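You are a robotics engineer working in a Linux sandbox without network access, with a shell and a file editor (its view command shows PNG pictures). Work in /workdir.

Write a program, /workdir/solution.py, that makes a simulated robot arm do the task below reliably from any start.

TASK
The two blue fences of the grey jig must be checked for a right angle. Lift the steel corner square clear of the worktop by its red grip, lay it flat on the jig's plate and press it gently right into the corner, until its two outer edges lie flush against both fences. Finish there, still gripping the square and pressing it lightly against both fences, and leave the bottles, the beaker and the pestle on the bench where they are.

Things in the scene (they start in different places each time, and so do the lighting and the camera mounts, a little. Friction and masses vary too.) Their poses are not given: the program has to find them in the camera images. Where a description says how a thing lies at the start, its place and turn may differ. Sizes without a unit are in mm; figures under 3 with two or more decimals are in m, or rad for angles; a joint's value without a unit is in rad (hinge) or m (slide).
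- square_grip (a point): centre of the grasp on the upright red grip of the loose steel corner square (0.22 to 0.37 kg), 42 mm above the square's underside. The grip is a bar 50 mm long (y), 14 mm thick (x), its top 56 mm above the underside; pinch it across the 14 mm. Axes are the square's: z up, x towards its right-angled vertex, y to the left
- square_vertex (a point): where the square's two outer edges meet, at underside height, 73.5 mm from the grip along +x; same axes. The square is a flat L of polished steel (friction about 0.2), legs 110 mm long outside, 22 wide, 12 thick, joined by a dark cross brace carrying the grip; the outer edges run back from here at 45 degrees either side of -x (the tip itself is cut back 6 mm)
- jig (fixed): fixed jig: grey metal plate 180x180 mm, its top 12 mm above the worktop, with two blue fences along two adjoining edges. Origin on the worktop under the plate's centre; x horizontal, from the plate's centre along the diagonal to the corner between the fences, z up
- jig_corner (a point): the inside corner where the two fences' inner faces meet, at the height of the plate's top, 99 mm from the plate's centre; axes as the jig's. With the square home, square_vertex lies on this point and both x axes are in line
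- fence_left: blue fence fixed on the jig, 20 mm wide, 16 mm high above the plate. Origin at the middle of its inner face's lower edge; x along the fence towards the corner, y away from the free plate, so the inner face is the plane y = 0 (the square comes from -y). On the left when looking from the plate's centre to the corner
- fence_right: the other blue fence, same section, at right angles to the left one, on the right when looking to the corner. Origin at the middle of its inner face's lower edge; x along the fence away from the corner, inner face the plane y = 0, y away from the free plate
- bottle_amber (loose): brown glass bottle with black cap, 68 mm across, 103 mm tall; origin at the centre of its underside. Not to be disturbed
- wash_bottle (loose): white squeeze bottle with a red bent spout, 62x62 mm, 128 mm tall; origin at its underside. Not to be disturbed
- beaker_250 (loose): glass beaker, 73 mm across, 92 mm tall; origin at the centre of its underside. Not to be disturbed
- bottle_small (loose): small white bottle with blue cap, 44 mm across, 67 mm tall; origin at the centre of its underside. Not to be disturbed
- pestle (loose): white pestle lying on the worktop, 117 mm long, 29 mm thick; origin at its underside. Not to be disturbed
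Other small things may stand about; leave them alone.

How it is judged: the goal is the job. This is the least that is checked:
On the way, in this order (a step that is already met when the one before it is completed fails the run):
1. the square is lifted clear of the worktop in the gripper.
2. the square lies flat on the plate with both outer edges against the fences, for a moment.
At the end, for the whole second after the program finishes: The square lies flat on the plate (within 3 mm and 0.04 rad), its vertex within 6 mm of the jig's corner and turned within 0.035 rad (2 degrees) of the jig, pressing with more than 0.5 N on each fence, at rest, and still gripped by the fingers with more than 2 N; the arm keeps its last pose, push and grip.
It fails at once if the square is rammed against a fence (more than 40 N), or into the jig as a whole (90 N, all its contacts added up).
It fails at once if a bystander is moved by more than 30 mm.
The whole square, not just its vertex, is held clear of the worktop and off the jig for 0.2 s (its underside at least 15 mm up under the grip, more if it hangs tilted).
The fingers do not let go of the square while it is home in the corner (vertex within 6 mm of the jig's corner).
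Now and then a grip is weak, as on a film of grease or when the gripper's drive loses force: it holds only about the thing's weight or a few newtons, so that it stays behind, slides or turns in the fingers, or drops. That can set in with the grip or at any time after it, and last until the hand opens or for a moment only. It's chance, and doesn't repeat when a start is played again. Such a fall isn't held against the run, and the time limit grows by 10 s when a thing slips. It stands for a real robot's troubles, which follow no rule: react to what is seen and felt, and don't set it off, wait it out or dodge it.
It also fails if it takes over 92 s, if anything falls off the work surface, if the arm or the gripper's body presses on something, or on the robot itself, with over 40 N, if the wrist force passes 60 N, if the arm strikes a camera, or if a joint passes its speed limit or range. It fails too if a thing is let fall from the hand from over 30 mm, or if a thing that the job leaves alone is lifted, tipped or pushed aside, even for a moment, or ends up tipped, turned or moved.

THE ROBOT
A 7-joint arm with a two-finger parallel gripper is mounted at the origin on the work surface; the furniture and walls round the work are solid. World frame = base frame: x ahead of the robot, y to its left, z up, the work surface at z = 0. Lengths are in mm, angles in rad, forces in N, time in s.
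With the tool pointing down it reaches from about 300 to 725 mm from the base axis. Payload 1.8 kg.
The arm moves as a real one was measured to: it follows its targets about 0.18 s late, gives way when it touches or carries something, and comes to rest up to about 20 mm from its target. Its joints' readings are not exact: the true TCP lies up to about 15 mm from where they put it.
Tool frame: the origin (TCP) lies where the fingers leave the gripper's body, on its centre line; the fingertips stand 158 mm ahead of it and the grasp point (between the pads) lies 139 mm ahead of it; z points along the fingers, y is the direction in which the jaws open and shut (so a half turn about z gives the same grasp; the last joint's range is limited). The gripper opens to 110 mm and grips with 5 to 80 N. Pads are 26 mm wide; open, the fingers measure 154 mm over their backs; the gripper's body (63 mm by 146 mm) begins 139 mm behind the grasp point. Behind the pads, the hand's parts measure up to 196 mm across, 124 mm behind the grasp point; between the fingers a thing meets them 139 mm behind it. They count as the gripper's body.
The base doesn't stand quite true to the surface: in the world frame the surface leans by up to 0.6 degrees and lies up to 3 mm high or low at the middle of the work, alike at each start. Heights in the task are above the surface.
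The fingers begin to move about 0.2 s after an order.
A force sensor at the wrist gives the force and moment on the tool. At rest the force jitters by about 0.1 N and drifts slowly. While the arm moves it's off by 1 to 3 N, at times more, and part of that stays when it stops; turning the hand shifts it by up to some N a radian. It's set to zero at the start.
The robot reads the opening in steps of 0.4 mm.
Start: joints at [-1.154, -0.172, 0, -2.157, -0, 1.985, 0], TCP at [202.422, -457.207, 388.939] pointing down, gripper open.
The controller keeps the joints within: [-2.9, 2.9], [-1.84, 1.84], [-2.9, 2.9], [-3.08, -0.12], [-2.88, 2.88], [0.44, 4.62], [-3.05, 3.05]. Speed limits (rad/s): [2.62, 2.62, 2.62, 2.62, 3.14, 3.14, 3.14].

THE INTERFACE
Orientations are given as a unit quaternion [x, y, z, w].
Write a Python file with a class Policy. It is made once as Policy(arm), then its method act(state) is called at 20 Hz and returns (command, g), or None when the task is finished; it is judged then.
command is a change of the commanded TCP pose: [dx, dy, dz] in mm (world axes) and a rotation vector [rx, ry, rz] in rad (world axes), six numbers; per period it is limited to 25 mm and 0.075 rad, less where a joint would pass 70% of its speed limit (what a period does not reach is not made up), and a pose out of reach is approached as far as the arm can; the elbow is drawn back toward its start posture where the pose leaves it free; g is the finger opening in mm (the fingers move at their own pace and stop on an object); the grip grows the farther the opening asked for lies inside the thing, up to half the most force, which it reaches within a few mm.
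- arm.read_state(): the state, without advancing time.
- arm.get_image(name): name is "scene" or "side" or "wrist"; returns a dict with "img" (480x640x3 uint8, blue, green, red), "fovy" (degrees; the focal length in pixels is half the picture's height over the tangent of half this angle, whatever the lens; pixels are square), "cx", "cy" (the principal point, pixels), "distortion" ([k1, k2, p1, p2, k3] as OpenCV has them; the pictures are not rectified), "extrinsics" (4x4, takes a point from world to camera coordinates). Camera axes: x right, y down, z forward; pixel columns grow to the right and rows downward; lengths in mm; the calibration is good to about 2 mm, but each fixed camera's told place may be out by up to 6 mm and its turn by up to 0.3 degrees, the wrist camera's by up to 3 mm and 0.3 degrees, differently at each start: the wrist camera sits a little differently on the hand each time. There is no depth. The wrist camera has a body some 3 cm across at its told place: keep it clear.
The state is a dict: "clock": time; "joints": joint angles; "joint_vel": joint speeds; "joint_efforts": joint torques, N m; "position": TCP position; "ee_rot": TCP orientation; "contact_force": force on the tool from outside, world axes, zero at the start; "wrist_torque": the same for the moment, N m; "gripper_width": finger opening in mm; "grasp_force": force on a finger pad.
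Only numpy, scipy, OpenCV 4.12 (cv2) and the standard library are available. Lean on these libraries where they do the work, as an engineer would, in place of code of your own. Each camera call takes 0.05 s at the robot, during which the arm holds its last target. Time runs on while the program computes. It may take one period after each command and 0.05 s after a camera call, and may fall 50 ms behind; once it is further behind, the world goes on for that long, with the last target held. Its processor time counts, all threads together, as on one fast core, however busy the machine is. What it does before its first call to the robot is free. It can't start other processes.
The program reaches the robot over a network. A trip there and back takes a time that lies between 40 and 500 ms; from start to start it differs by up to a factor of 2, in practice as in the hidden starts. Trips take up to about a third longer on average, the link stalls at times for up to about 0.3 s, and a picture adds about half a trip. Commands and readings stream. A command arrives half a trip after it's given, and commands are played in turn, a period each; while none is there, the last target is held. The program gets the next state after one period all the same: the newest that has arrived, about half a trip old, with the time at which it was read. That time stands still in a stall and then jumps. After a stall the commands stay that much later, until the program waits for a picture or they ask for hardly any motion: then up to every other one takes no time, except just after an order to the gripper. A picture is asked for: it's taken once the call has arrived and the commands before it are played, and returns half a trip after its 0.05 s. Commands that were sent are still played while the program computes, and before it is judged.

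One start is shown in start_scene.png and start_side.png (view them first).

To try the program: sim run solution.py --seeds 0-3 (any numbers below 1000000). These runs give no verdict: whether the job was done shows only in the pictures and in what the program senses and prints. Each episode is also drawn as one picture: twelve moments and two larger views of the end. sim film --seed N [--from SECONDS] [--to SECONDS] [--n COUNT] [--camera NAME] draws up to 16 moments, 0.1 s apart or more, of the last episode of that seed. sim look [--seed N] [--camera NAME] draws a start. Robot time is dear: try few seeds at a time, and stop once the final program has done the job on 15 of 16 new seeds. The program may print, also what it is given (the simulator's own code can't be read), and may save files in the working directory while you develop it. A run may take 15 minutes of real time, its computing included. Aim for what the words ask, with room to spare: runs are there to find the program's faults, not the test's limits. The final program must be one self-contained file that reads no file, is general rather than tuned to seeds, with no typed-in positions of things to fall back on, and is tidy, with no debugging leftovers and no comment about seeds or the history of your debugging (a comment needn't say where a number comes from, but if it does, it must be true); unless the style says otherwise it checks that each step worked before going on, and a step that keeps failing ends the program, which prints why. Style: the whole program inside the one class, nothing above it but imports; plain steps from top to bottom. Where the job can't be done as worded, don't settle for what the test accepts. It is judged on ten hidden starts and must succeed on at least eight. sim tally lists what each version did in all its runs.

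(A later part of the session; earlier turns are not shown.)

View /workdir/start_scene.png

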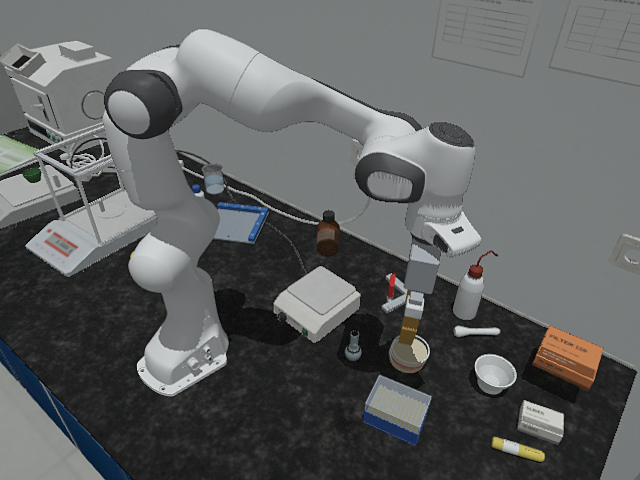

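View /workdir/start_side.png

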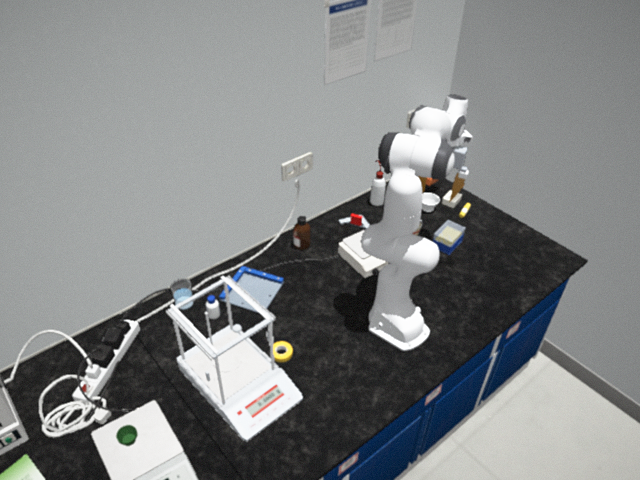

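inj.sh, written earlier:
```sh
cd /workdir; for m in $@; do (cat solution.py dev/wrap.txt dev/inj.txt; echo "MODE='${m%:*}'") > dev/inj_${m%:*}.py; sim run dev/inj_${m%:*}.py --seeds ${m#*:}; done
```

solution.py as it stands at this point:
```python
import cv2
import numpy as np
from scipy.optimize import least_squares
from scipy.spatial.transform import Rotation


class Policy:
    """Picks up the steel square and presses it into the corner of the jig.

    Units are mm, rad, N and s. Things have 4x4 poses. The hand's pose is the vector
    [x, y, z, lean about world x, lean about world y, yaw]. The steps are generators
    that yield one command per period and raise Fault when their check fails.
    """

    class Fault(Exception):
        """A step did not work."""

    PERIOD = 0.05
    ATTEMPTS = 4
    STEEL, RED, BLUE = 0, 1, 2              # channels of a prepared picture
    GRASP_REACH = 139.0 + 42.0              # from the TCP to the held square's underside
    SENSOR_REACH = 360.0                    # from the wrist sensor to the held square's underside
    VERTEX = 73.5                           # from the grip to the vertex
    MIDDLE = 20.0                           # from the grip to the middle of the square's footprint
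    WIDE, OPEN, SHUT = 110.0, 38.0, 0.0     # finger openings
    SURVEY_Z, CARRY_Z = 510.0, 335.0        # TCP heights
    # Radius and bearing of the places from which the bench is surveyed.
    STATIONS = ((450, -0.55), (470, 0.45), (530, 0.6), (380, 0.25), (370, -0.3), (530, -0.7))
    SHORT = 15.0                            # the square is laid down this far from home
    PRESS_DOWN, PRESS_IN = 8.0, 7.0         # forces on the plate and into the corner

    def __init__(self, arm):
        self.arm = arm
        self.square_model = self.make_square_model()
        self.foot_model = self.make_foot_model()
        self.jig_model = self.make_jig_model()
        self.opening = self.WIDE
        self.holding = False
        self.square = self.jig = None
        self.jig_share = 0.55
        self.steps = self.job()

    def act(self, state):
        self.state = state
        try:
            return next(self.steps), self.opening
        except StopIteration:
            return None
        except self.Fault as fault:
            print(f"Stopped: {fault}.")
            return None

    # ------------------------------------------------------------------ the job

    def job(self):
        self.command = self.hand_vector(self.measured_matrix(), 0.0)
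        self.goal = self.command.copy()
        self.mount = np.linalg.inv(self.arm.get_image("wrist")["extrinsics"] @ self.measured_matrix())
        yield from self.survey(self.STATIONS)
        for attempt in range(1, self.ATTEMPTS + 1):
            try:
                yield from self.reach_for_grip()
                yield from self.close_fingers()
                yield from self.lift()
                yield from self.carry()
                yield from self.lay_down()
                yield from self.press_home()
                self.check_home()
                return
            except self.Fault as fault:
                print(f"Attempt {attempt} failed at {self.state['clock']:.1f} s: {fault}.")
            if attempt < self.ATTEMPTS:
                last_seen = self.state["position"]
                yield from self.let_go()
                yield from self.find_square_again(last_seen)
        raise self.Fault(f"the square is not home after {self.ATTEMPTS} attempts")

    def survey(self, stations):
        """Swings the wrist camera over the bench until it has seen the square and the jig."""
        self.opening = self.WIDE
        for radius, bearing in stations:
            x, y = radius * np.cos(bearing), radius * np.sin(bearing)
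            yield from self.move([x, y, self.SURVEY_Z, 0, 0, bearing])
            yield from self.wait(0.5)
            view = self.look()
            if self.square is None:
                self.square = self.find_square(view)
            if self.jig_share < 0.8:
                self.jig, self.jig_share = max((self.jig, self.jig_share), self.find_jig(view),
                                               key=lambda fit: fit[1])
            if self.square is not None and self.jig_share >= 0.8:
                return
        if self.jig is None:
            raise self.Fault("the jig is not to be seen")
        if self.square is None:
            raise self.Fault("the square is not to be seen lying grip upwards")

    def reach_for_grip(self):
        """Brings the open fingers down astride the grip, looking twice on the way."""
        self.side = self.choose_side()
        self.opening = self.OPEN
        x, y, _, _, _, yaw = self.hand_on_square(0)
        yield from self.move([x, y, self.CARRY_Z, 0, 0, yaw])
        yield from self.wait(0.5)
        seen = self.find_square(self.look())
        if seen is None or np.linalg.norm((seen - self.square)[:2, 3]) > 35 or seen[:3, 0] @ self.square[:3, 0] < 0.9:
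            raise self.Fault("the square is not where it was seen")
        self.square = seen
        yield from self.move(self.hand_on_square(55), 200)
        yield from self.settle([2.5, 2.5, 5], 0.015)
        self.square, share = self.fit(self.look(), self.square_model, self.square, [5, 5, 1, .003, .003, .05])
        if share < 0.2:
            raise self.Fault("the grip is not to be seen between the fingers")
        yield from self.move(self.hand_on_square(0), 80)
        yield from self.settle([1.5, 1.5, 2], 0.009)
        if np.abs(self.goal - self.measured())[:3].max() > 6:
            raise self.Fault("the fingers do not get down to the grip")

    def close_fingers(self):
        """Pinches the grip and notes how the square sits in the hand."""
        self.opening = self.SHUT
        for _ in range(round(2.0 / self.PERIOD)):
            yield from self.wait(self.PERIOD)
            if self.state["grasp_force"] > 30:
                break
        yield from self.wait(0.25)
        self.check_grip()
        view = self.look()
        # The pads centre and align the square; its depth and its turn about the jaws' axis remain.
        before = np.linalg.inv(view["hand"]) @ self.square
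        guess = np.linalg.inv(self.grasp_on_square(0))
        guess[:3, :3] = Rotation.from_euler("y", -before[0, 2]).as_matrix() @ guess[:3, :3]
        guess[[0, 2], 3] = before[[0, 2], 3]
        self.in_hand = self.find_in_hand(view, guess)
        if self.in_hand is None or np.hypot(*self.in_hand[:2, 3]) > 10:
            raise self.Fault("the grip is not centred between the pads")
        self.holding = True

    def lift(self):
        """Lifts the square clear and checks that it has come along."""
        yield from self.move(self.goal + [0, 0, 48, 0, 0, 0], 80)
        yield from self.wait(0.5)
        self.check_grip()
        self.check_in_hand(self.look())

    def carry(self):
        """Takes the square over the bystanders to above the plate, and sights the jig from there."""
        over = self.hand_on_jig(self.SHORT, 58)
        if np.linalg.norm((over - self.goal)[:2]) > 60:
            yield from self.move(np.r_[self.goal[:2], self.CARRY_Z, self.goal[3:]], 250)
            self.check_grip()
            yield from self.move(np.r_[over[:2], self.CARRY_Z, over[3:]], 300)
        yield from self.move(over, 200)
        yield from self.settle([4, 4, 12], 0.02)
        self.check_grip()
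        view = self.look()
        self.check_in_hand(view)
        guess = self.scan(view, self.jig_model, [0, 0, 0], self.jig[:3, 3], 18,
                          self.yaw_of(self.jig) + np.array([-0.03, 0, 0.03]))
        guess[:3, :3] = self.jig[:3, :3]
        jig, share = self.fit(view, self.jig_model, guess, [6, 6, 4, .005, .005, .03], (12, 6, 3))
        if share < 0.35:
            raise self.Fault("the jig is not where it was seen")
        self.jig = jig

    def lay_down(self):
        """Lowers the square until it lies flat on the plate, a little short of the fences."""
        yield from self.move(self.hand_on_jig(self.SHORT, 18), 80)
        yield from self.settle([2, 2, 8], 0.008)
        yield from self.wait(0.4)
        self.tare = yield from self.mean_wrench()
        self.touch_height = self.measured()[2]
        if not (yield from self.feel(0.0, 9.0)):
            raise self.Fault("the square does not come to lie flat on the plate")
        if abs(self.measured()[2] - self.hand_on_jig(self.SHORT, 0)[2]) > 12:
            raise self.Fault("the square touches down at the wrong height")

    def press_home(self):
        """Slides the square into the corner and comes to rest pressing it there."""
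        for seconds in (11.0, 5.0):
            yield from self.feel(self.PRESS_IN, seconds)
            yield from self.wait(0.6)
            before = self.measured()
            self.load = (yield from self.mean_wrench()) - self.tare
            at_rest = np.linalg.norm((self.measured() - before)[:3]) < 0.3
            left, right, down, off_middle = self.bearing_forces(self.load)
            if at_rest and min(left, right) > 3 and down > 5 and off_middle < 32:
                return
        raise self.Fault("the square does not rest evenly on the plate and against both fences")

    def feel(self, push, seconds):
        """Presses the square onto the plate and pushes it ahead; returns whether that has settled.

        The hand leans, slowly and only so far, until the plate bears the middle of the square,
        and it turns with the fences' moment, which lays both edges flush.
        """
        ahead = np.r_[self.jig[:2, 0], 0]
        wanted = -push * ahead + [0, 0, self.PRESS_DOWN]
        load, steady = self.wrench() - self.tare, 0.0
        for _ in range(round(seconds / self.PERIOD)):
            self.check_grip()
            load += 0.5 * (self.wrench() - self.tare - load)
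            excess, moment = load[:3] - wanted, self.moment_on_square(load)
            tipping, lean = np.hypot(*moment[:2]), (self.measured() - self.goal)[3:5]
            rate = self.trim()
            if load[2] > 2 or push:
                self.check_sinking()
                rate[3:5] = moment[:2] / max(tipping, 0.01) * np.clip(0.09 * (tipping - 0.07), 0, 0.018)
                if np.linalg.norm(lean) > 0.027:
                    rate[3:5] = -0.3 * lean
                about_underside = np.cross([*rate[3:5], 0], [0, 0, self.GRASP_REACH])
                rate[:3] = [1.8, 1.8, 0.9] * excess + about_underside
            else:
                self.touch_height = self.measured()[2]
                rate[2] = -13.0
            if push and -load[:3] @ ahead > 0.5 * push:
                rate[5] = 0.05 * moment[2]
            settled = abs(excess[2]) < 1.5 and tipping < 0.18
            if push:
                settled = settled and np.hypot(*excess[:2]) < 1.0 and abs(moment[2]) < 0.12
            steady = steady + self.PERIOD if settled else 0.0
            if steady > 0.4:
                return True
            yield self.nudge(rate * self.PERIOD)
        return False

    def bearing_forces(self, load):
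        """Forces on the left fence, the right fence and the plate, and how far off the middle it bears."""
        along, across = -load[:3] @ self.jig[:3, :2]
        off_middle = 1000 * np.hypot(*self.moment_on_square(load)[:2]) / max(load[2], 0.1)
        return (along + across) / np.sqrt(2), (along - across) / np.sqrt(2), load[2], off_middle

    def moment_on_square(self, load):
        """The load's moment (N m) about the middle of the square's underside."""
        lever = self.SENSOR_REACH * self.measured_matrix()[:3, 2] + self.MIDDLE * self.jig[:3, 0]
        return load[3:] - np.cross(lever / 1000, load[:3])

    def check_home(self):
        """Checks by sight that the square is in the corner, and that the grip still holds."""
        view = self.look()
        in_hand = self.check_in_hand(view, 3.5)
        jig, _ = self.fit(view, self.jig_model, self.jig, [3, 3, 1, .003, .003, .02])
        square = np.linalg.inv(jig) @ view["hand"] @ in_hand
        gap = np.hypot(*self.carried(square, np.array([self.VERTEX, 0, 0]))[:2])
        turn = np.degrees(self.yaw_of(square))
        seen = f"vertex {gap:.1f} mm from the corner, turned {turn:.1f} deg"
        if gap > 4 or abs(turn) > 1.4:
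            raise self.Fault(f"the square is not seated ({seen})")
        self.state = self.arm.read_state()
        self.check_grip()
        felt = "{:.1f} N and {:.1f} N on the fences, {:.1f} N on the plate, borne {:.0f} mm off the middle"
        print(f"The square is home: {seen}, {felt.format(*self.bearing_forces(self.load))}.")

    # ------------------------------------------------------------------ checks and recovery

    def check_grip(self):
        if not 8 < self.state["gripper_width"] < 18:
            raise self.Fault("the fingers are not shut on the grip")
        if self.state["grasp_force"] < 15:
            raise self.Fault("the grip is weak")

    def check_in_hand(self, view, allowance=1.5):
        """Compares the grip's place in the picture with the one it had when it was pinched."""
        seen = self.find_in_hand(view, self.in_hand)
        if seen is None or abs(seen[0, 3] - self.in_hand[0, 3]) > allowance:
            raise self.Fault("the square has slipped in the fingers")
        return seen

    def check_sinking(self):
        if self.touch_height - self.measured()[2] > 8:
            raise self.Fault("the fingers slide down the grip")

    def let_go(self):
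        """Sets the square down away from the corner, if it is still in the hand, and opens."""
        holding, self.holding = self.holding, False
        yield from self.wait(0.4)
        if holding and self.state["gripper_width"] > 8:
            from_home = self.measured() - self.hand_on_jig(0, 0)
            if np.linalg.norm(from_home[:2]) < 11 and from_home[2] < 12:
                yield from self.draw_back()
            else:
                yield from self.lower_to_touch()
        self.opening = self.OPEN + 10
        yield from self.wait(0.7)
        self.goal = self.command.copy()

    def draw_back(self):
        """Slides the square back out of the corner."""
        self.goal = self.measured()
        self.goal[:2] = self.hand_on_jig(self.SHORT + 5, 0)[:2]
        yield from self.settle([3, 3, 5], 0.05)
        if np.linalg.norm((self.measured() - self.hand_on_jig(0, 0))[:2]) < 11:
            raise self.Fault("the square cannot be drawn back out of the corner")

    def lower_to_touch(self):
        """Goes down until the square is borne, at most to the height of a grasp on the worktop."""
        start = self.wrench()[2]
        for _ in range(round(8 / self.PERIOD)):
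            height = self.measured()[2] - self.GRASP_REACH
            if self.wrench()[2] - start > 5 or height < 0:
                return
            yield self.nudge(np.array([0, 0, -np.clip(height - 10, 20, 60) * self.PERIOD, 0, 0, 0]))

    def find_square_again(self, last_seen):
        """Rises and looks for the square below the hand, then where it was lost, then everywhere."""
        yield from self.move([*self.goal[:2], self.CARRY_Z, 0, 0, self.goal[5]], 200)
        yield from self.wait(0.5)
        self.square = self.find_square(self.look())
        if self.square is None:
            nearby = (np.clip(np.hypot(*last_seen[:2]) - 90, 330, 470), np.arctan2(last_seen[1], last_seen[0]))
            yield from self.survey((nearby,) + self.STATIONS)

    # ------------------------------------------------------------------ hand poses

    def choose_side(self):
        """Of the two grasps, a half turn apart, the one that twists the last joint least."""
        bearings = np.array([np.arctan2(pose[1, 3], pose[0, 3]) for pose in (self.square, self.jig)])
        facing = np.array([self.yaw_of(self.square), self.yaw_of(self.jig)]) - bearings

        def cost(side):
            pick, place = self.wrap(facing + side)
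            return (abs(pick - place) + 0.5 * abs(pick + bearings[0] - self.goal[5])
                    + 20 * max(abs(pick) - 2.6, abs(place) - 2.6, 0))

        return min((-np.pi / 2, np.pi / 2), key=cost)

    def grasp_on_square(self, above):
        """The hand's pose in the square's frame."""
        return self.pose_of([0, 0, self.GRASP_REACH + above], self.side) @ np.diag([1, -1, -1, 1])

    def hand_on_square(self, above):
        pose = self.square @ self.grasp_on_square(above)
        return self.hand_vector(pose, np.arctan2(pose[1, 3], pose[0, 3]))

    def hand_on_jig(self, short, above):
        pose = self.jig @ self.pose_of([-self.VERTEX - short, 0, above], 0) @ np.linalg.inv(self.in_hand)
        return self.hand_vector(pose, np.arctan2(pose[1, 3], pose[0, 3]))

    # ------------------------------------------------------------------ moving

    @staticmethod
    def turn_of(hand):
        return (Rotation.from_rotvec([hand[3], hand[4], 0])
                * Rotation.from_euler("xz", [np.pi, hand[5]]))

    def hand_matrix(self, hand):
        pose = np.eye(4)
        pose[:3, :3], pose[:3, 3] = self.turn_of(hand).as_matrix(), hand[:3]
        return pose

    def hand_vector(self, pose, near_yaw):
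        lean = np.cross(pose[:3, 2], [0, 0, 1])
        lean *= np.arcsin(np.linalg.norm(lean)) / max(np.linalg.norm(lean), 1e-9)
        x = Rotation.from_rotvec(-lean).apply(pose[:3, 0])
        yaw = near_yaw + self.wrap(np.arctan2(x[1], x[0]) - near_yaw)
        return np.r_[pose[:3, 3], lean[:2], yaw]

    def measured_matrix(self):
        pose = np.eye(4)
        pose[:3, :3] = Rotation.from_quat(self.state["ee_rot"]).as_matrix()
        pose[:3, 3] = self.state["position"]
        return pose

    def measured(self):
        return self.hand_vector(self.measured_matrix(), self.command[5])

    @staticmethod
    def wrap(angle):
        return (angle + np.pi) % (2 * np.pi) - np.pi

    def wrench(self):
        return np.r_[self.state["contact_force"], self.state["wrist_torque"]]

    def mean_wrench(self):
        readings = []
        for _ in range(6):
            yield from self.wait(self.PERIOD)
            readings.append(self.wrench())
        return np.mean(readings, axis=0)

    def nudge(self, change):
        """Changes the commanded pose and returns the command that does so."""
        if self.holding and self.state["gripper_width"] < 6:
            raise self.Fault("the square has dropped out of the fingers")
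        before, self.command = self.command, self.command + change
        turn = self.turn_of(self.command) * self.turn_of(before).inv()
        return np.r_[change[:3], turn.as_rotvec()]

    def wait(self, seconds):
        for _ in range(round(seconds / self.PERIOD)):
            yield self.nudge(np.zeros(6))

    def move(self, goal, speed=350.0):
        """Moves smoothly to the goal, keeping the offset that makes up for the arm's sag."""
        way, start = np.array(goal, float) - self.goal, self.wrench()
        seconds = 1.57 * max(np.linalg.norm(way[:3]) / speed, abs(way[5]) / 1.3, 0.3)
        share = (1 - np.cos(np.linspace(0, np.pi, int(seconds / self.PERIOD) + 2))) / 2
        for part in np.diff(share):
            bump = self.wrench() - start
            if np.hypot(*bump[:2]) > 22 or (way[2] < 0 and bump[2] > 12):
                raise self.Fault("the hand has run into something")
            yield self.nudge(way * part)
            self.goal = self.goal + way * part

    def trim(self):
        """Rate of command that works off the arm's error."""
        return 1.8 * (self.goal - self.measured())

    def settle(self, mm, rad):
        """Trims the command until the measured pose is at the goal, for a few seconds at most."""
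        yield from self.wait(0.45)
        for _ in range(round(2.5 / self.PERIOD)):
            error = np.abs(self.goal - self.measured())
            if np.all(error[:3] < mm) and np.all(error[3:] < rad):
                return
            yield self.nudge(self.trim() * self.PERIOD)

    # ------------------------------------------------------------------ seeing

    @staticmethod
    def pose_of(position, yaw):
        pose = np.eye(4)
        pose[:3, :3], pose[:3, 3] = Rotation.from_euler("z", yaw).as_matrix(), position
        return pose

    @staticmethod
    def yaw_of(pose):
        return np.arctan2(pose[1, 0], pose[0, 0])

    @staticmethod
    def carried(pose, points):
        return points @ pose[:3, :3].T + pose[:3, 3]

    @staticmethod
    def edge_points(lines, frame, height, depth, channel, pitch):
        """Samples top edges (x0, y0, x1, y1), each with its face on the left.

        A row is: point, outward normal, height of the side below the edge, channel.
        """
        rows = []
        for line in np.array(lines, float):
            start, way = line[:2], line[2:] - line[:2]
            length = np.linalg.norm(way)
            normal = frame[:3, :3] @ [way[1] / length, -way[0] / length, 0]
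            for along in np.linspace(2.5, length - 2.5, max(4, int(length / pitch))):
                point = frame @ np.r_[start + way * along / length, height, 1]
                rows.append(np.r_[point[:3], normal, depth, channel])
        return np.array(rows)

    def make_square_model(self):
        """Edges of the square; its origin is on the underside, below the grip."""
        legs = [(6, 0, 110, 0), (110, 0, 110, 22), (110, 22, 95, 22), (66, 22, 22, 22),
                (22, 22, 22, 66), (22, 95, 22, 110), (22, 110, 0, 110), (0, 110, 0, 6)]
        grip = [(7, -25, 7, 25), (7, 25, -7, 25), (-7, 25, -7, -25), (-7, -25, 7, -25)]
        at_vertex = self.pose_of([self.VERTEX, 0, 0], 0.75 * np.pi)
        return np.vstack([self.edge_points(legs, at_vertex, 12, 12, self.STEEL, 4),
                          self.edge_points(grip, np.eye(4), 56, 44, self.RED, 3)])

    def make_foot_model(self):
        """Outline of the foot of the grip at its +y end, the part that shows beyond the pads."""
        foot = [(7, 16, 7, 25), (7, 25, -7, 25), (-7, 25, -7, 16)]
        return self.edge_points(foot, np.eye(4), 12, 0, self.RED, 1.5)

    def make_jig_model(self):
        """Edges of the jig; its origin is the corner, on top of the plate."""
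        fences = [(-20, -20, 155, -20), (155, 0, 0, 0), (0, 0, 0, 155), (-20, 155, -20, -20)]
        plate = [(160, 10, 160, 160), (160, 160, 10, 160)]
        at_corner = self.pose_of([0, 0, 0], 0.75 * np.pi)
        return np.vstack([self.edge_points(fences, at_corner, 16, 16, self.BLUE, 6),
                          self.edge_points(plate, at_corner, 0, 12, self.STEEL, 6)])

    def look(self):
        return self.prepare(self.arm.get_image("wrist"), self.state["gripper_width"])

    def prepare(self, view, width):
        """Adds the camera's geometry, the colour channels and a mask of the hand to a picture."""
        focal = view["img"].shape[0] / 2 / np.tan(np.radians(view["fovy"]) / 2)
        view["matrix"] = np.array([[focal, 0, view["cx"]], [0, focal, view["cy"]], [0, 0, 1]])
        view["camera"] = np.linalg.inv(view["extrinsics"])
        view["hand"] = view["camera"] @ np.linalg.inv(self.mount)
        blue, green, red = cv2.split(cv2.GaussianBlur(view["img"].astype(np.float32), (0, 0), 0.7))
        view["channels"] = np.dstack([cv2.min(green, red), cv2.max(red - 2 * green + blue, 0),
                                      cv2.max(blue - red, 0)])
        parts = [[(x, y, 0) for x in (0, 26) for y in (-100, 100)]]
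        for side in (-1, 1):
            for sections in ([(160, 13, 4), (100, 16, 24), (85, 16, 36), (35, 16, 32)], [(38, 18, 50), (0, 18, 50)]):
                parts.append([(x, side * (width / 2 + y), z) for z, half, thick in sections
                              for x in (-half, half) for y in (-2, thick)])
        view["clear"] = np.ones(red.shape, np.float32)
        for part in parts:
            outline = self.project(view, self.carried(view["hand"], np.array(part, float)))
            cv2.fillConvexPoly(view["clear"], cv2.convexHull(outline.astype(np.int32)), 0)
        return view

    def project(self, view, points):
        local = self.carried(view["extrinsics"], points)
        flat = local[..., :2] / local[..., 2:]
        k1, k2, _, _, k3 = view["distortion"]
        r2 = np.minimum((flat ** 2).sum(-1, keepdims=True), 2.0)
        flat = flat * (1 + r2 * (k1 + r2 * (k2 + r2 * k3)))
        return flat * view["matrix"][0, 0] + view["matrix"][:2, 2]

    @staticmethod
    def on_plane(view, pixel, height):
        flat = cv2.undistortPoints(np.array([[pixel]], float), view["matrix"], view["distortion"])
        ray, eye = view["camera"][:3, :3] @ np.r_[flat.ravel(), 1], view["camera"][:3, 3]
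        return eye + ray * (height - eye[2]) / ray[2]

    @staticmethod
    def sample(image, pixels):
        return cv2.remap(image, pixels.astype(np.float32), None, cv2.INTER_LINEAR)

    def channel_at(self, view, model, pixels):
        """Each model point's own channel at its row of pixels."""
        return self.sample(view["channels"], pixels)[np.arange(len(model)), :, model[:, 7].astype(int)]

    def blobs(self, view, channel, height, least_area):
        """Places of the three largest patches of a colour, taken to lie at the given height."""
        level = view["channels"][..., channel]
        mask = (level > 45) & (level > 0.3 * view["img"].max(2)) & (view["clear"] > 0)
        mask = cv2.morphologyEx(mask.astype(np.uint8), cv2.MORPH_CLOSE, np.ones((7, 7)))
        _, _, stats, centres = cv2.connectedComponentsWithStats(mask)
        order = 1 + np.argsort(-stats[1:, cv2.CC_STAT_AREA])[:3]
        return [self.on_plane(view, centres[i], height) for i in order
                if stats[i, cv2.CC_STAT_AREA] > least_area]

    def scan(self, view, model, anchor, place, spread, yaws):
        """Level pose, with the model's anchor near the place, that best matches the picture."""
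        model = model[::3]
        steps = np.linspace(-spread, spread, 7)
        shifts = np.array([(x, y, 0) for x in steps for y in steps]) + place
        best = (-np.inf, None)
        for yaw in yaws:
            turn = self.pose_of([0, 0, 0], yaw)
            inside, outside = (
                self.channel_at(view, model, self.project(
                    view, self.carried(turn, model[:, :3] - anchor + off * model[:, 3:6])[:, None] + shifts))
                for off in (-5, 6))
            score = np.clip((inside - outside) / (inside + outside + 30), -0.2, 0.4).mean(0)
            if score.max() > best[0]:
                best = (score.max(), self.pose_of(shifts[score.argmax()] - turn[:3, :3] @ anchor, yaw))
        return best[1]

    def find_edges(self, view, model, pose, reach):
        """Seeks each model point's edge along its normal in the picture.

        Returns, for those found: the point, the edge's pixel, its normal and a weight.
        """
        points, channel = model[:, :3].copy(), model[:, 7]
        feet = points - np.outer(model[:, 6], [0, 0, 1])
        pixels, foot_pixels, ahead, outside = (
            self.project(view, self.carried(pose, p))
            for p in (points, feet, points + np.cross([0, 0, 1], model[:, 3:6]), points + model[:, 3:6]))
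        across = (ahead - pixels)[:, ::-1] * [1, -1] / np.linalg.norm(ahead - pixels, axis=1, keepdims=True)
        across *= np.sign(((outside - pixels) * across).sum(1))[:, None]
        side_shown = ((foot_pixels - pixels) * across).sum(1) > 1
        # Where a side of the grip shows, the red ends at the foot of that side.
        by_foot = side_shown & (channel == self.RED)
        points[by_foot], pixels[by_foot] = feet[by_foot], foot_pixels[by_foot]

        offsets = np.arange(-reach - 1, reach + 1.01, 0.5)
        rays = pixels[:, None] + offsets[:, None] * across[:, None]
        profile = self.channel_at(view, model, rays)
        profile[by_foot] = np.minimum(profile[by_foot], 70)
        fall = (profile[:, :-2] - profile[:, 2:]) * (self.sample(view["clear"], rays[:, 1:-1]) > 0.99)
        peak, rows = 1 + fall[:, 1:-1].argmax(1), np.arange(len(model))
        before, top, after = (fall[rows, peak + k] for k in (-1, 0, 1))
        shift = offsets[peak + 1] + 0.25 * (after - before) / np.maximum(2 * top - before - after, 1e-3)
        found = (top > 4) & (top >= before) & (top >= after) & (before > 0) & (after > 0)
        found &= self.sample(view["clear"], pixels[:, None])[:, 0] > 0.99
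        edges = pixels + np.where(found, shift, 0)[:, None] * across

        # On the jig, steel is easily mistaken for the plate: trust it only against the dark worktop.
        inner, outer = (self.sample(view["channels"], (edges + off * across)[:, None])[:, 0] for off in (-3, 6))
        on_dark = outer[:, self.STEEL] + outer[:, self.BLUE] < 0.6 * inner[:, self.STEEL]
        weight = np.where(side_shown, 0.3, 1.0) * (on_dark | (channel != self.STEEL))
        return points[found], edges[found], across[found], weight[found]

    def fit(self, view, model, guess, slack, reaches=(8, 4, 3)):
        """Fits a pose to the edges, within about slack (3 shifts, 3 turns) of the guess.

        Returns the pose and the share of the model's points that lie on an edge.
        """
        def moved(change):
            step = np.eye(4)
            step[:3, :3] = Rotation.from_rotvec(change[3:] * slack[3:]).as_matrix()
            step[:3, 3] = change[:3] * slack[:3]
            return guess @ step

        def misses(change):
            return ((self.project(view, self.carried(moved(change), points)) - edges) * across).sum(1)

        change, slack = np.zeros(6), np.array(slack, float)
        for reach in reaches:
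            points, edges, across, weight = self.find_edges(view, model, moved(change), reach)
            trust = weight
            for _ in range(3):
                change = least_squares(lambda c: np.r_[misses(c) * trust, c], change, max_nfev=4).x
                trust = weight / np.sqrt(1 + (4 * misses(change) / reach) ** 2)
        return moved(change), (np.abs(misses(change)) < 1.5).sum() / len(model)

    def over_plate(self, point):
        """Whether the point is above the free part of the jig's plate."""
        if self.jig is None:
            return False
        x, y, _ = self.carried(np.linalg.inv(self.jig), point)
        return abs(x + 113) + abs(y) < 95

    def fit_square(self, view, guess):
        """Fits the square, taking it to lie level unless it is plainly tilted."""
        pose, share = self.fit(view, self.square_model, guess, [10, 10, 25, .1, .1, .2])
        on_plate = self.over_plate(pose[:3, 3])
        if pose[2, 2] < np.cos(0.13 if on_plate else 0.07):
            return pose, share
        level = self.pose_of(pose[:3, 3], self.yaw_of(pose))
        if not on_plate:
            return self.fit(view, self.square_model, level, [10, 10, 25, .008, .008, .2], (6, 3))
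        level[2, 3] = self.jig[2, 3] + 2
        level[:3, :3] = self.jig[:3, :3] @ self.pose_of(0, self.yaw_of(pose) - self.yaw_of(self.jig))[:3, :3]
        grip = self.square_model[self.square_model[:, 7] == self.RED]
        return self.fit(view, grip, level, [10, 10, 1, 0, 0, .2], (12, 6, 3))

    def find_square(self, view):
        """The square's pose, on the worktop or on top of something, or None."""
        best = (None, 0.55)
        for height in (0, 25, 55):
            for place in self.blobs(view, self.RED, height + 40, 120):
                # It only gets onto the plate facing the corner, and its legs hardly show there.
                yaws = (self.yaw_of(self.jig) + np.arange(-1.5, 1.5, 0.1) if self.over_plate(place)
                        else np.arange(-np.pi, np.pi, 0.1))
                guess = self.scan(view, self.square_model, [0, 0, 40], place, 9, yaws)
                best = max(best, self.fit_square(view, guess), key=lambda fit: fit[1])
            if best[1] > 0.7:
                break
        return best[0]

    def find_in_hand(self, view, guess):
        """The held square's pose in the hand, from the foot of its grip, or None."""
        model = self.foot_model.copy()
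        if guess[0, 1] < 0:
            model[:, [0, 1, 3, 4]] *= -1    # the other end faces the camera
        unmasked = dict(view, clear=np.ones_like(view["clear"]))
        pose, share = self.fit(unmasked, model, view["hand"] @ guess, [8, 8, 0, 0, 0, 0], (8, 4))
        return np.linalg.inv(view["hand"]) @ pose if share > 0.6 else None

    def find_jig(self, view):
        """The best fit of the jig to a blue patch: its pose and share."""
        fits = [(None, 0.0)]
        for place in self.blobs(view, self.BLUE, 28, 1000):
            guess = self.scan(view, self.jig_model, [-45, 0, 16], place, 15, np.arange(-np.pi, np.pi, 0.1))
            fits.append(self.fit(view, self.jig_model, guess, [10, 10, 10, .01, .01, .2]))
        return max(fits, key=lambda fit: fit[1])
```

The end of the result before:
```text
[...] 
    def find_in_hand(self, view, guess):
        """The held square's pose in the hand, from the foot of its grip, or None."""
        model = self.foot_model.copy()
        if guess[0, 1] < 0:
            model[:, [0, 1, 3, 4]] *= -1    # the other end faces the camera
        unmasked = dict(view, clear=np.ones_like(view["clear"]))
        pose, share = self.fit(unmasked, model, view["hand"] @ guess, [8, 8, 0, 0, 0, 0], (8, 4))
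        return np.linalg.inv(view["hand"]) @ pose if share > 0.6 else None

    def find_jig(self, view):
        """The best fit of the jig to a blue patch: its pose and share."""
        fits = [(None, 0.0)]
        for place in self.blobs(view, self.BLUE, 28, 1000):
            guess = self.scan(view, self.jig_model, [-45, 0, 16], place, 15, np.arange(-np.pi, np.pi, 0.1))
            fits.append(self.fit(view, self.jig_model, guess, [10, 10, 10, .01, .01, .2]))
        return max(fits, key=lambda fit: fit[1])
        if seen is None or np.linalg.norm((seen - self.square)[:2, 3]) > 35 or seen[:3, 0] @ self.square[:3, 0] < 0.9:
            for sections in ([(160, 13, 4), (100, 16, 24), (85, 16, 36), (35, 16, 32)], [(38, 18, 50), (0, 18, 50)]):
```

```bash
cd /workdir; cat > dev/edit.py <<'E'
s=open('/workdir/solution.py').read()
def rep(a,b):
    global s
    assert s.count(a)==1,a
    s=s.replace(a,b)
def between(a,b,new):
    global s
    i=s.index(a); j=s.index(b,i); s=s[:i]+new+s[j:]
rep("""        self.holding = False
        self.square = self.jig = None
        self.jig_share = 0.55
""","""        self.holding = False
        self.state = None
        self.command = self.goal = None     # hand poses: as commanded, and as it should be measured
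        self.mount = None                   # the wrist camera's pose in the hand
        self.square = self.jig = None       # poses in the world
        self.jig_share = 0.55               # share of its edges that a sighting of the jig has to beat
        self.side = self.in_hand = None     # the grasp's yaw on the square; the square's pose in the hand
        self.tare = self.load = None        # wrench with the square hanging free; what contact adds to it
        self.touch_height = None
""")
rep("""    PRESS_DOWN, PRESS_IN = 8.0, 7.0         # forces on the plate and into the corner
""","""    PRESS_DOWN, PRESS_IN = 8.0, 7.0         # forces on the plate and into the corner
    MOST_LEAN = 0.033                       # how far feel may overrule sight about what is level
""")
rep("np.linalg.norm(lean) > 0.027","np.linalg.norm(lean) > self.MOST_LEAN")
rep("""        if seen is None or np.linalg.norm((seen - self.square)[:2, 3]) > 35 or seen[:3, 0] @ self.square[:3, 0] < 0.9:
""","""        if (seen is None or np.linalg.norm((seen - self.square)[:2, 3]) > 35
                or seen[:3, 0] @ self.square[:3, 0] < 0.9):
""")
rep("""        parts = [[(x, y, 0) for x in (0, 26) for y in (-100, 100)]]
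        for side in (-1, 1):
            for sections in ([(160, 13, 4), (100, 16, 24), (85, 16, 36), (35, 16, 32)], [(38, 18, 50), (0, 18, 50)]):
""","""        # The hand's body, and each finger and its carriage as sections of (z, half width, thickness).
        parts = [[(x, y, 0) for x in (0, 26) for y in (-100, 100)]]
        finger = [(160, 13, 4), (100, 16, 24), (85, 16, 36), (35, 16, 32)]
        carriage = [(38, 18, 50), (0, 18, 50)]
        for side in (-1, 1):
            for sections in (finger, carriage):
""")
rep("""        square = np.linalg.inv(jig) @ view["hand"] @ in_hand
        gap = np.hypot(*self.carried(square, np.array([self.VERTEX, 0, 0]))[:2])
        turn = np.degrees(self.yaw_of(square))
""","""        gap, _, turn = self.from_home(jig, view["hand"] @ in_hand)
""")
rep('turned {turn:.1f} deg"','turned {np.degrees(turn):.1f} deg"')
rep("abs(turn) > 1.4","abs(turn) > 0.025")
rep("""            from_home = self.measured() - self.hand_on_jig(0, 0)
            if np.linalg.norm(from_home[:2]) < 11 and from_home[2] < 12:
""","""            gap, height, _ = self.from_home(self.jig, self.measured_matrix() @ self.in_hand)
            if gap < 13 and height < 12:
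""")
rep("""        if np.linalg.norm((self.measured() - self.hand_on_jig(0, 0))[:2]) < 11:
""","""        if self.from_home(self.jig, self.measured_matrix() @ self.in_hand)[0] < 11:
""")
rep("""    def check_grip(self):""",'''    def from_home(self, jig, square):
        """The vertex's distance from the corner and height above the plate, and the square's turn."""
        pose = np.linalg.inv(jig) @ square
        x, y, z = self.carried(pose, np.array([self.VERTEX, 0, 0]))
        return np.hypot(x, y), z, self.yaw_of(pose)

    def check_grip(self):''')
rep("self.hand_on_jig(self.SHORT + 5, 0)","self.hand_on_jig(self.SHORT + 7, 0)")
rep("""        return abs(x + 113) + abs(y) < 95
""","""        return abs(x + 113) + abs(y) < 95    # that part's centre is 113 behind the corner
""")
rep("""        level[2, 3] = self.jig[2, 3] + 2
""","""        # On the plate its height and lean are the plate's, and only the grip stands out.
        level[2, 3] = self.jig[2, 3] + 2
""")
open('/workdir/solution.py','w').write(s)
E
python3 dev/edit.py; bash dev/inj.sh home:20 | grep -v logs; sim run solution.py --seeds 100-103
```

```text
seed 20: ran (64.97 s, 0.22 s of it while the program computed)
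  peaks (forces smoothed over 0.04 s; joint_speed as a share of its limit): {'wrist_N': 9.99, 'joint_speed': 0.21}
  printed:
    INJECT 29.6333
    Attempt 1 failed at 30.4 s: the grip is weak.
      load [-6.62  0.55  8.71] [0.15 2.17 0.02] lean err [ 0.42 -0.75 -0.04] dz 1.6395629666636182
    The square is home: vertex 1.1 mm from the corner, turned -0.1 deg, 4.3 N and 5.0 N on the fences, 8.7 N on the plate, borne 7 mm off the middle.
seed 20 drawn, picture: /workdir/pics/film_33_20.png
1 run
seed 100: ran (36.98 s, 0.16 s of it while the program computed)
  peaks (forces smoothed over 0.04 s; joint_speed as a share of its limit): {'wrist_N': 9.84, 'joint_speed': 0.21}
  printed:
    The square is home: vertex 1.3 mm from the corner, turned 0.4 deg, 4.7 N and 4.9 N on the fences, 8.7 N on the plate, borne 4 mm off the middle.
seed 101: ran (34.51 s, 0.12 s of it while the program computed)
  peaks (forces smoothed over 0.04 s; joint_speed as a share of its limit): {'wrist_N': 8.81, 'joint_speed': 0.35}
  printed:
    The square is home: vertex 0.7 mm from the corner, turned -0.1 deg, 4.7 N and 4.1 N on the fences, 8.7 N on the plate, borne 14 mm off the middle.
seed 102: ran (44.32 s, 0.15 s of it while the program computed)
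  peaks (forces smoothed over 0.04 s; joint_speed as a share of its limit): {'wrist_N': 8.89, 'joint_speed': 0.29}
  printed:
    The square is home: vertex 0.6 mm from the corner, turned 0.0 deg, 5.4 N and 4.2 N on the fences, 7.8 N on the plate, borne 25 mm off the middle.
seed 103: ran (35.81 s, 0.12 s of it while the program computed)
  peaks (forces smoothed over 0.04 s; joint_speed as a share of its limit): {'wrist_N': 9.78, 'joint_speed': 0.21}
  printed:
    The square is home: vertex 0.5 mm from the corner, turned -0.1 deg, 4.4 N and 4.8 N on the fences, 9.4 N on the plate, borne 14 mm off the middle.
seed 100 drawn, picture: /workdir/pics/film_37_100.png
seed 101 drawn, picture: /workdir/pics/film_37_101.png
seed 102 drawn, picture: /workdir/pics/film_37_102.png
seed 103 drawn, picture: /workdir/pics/film_37_103.png
4 run
```

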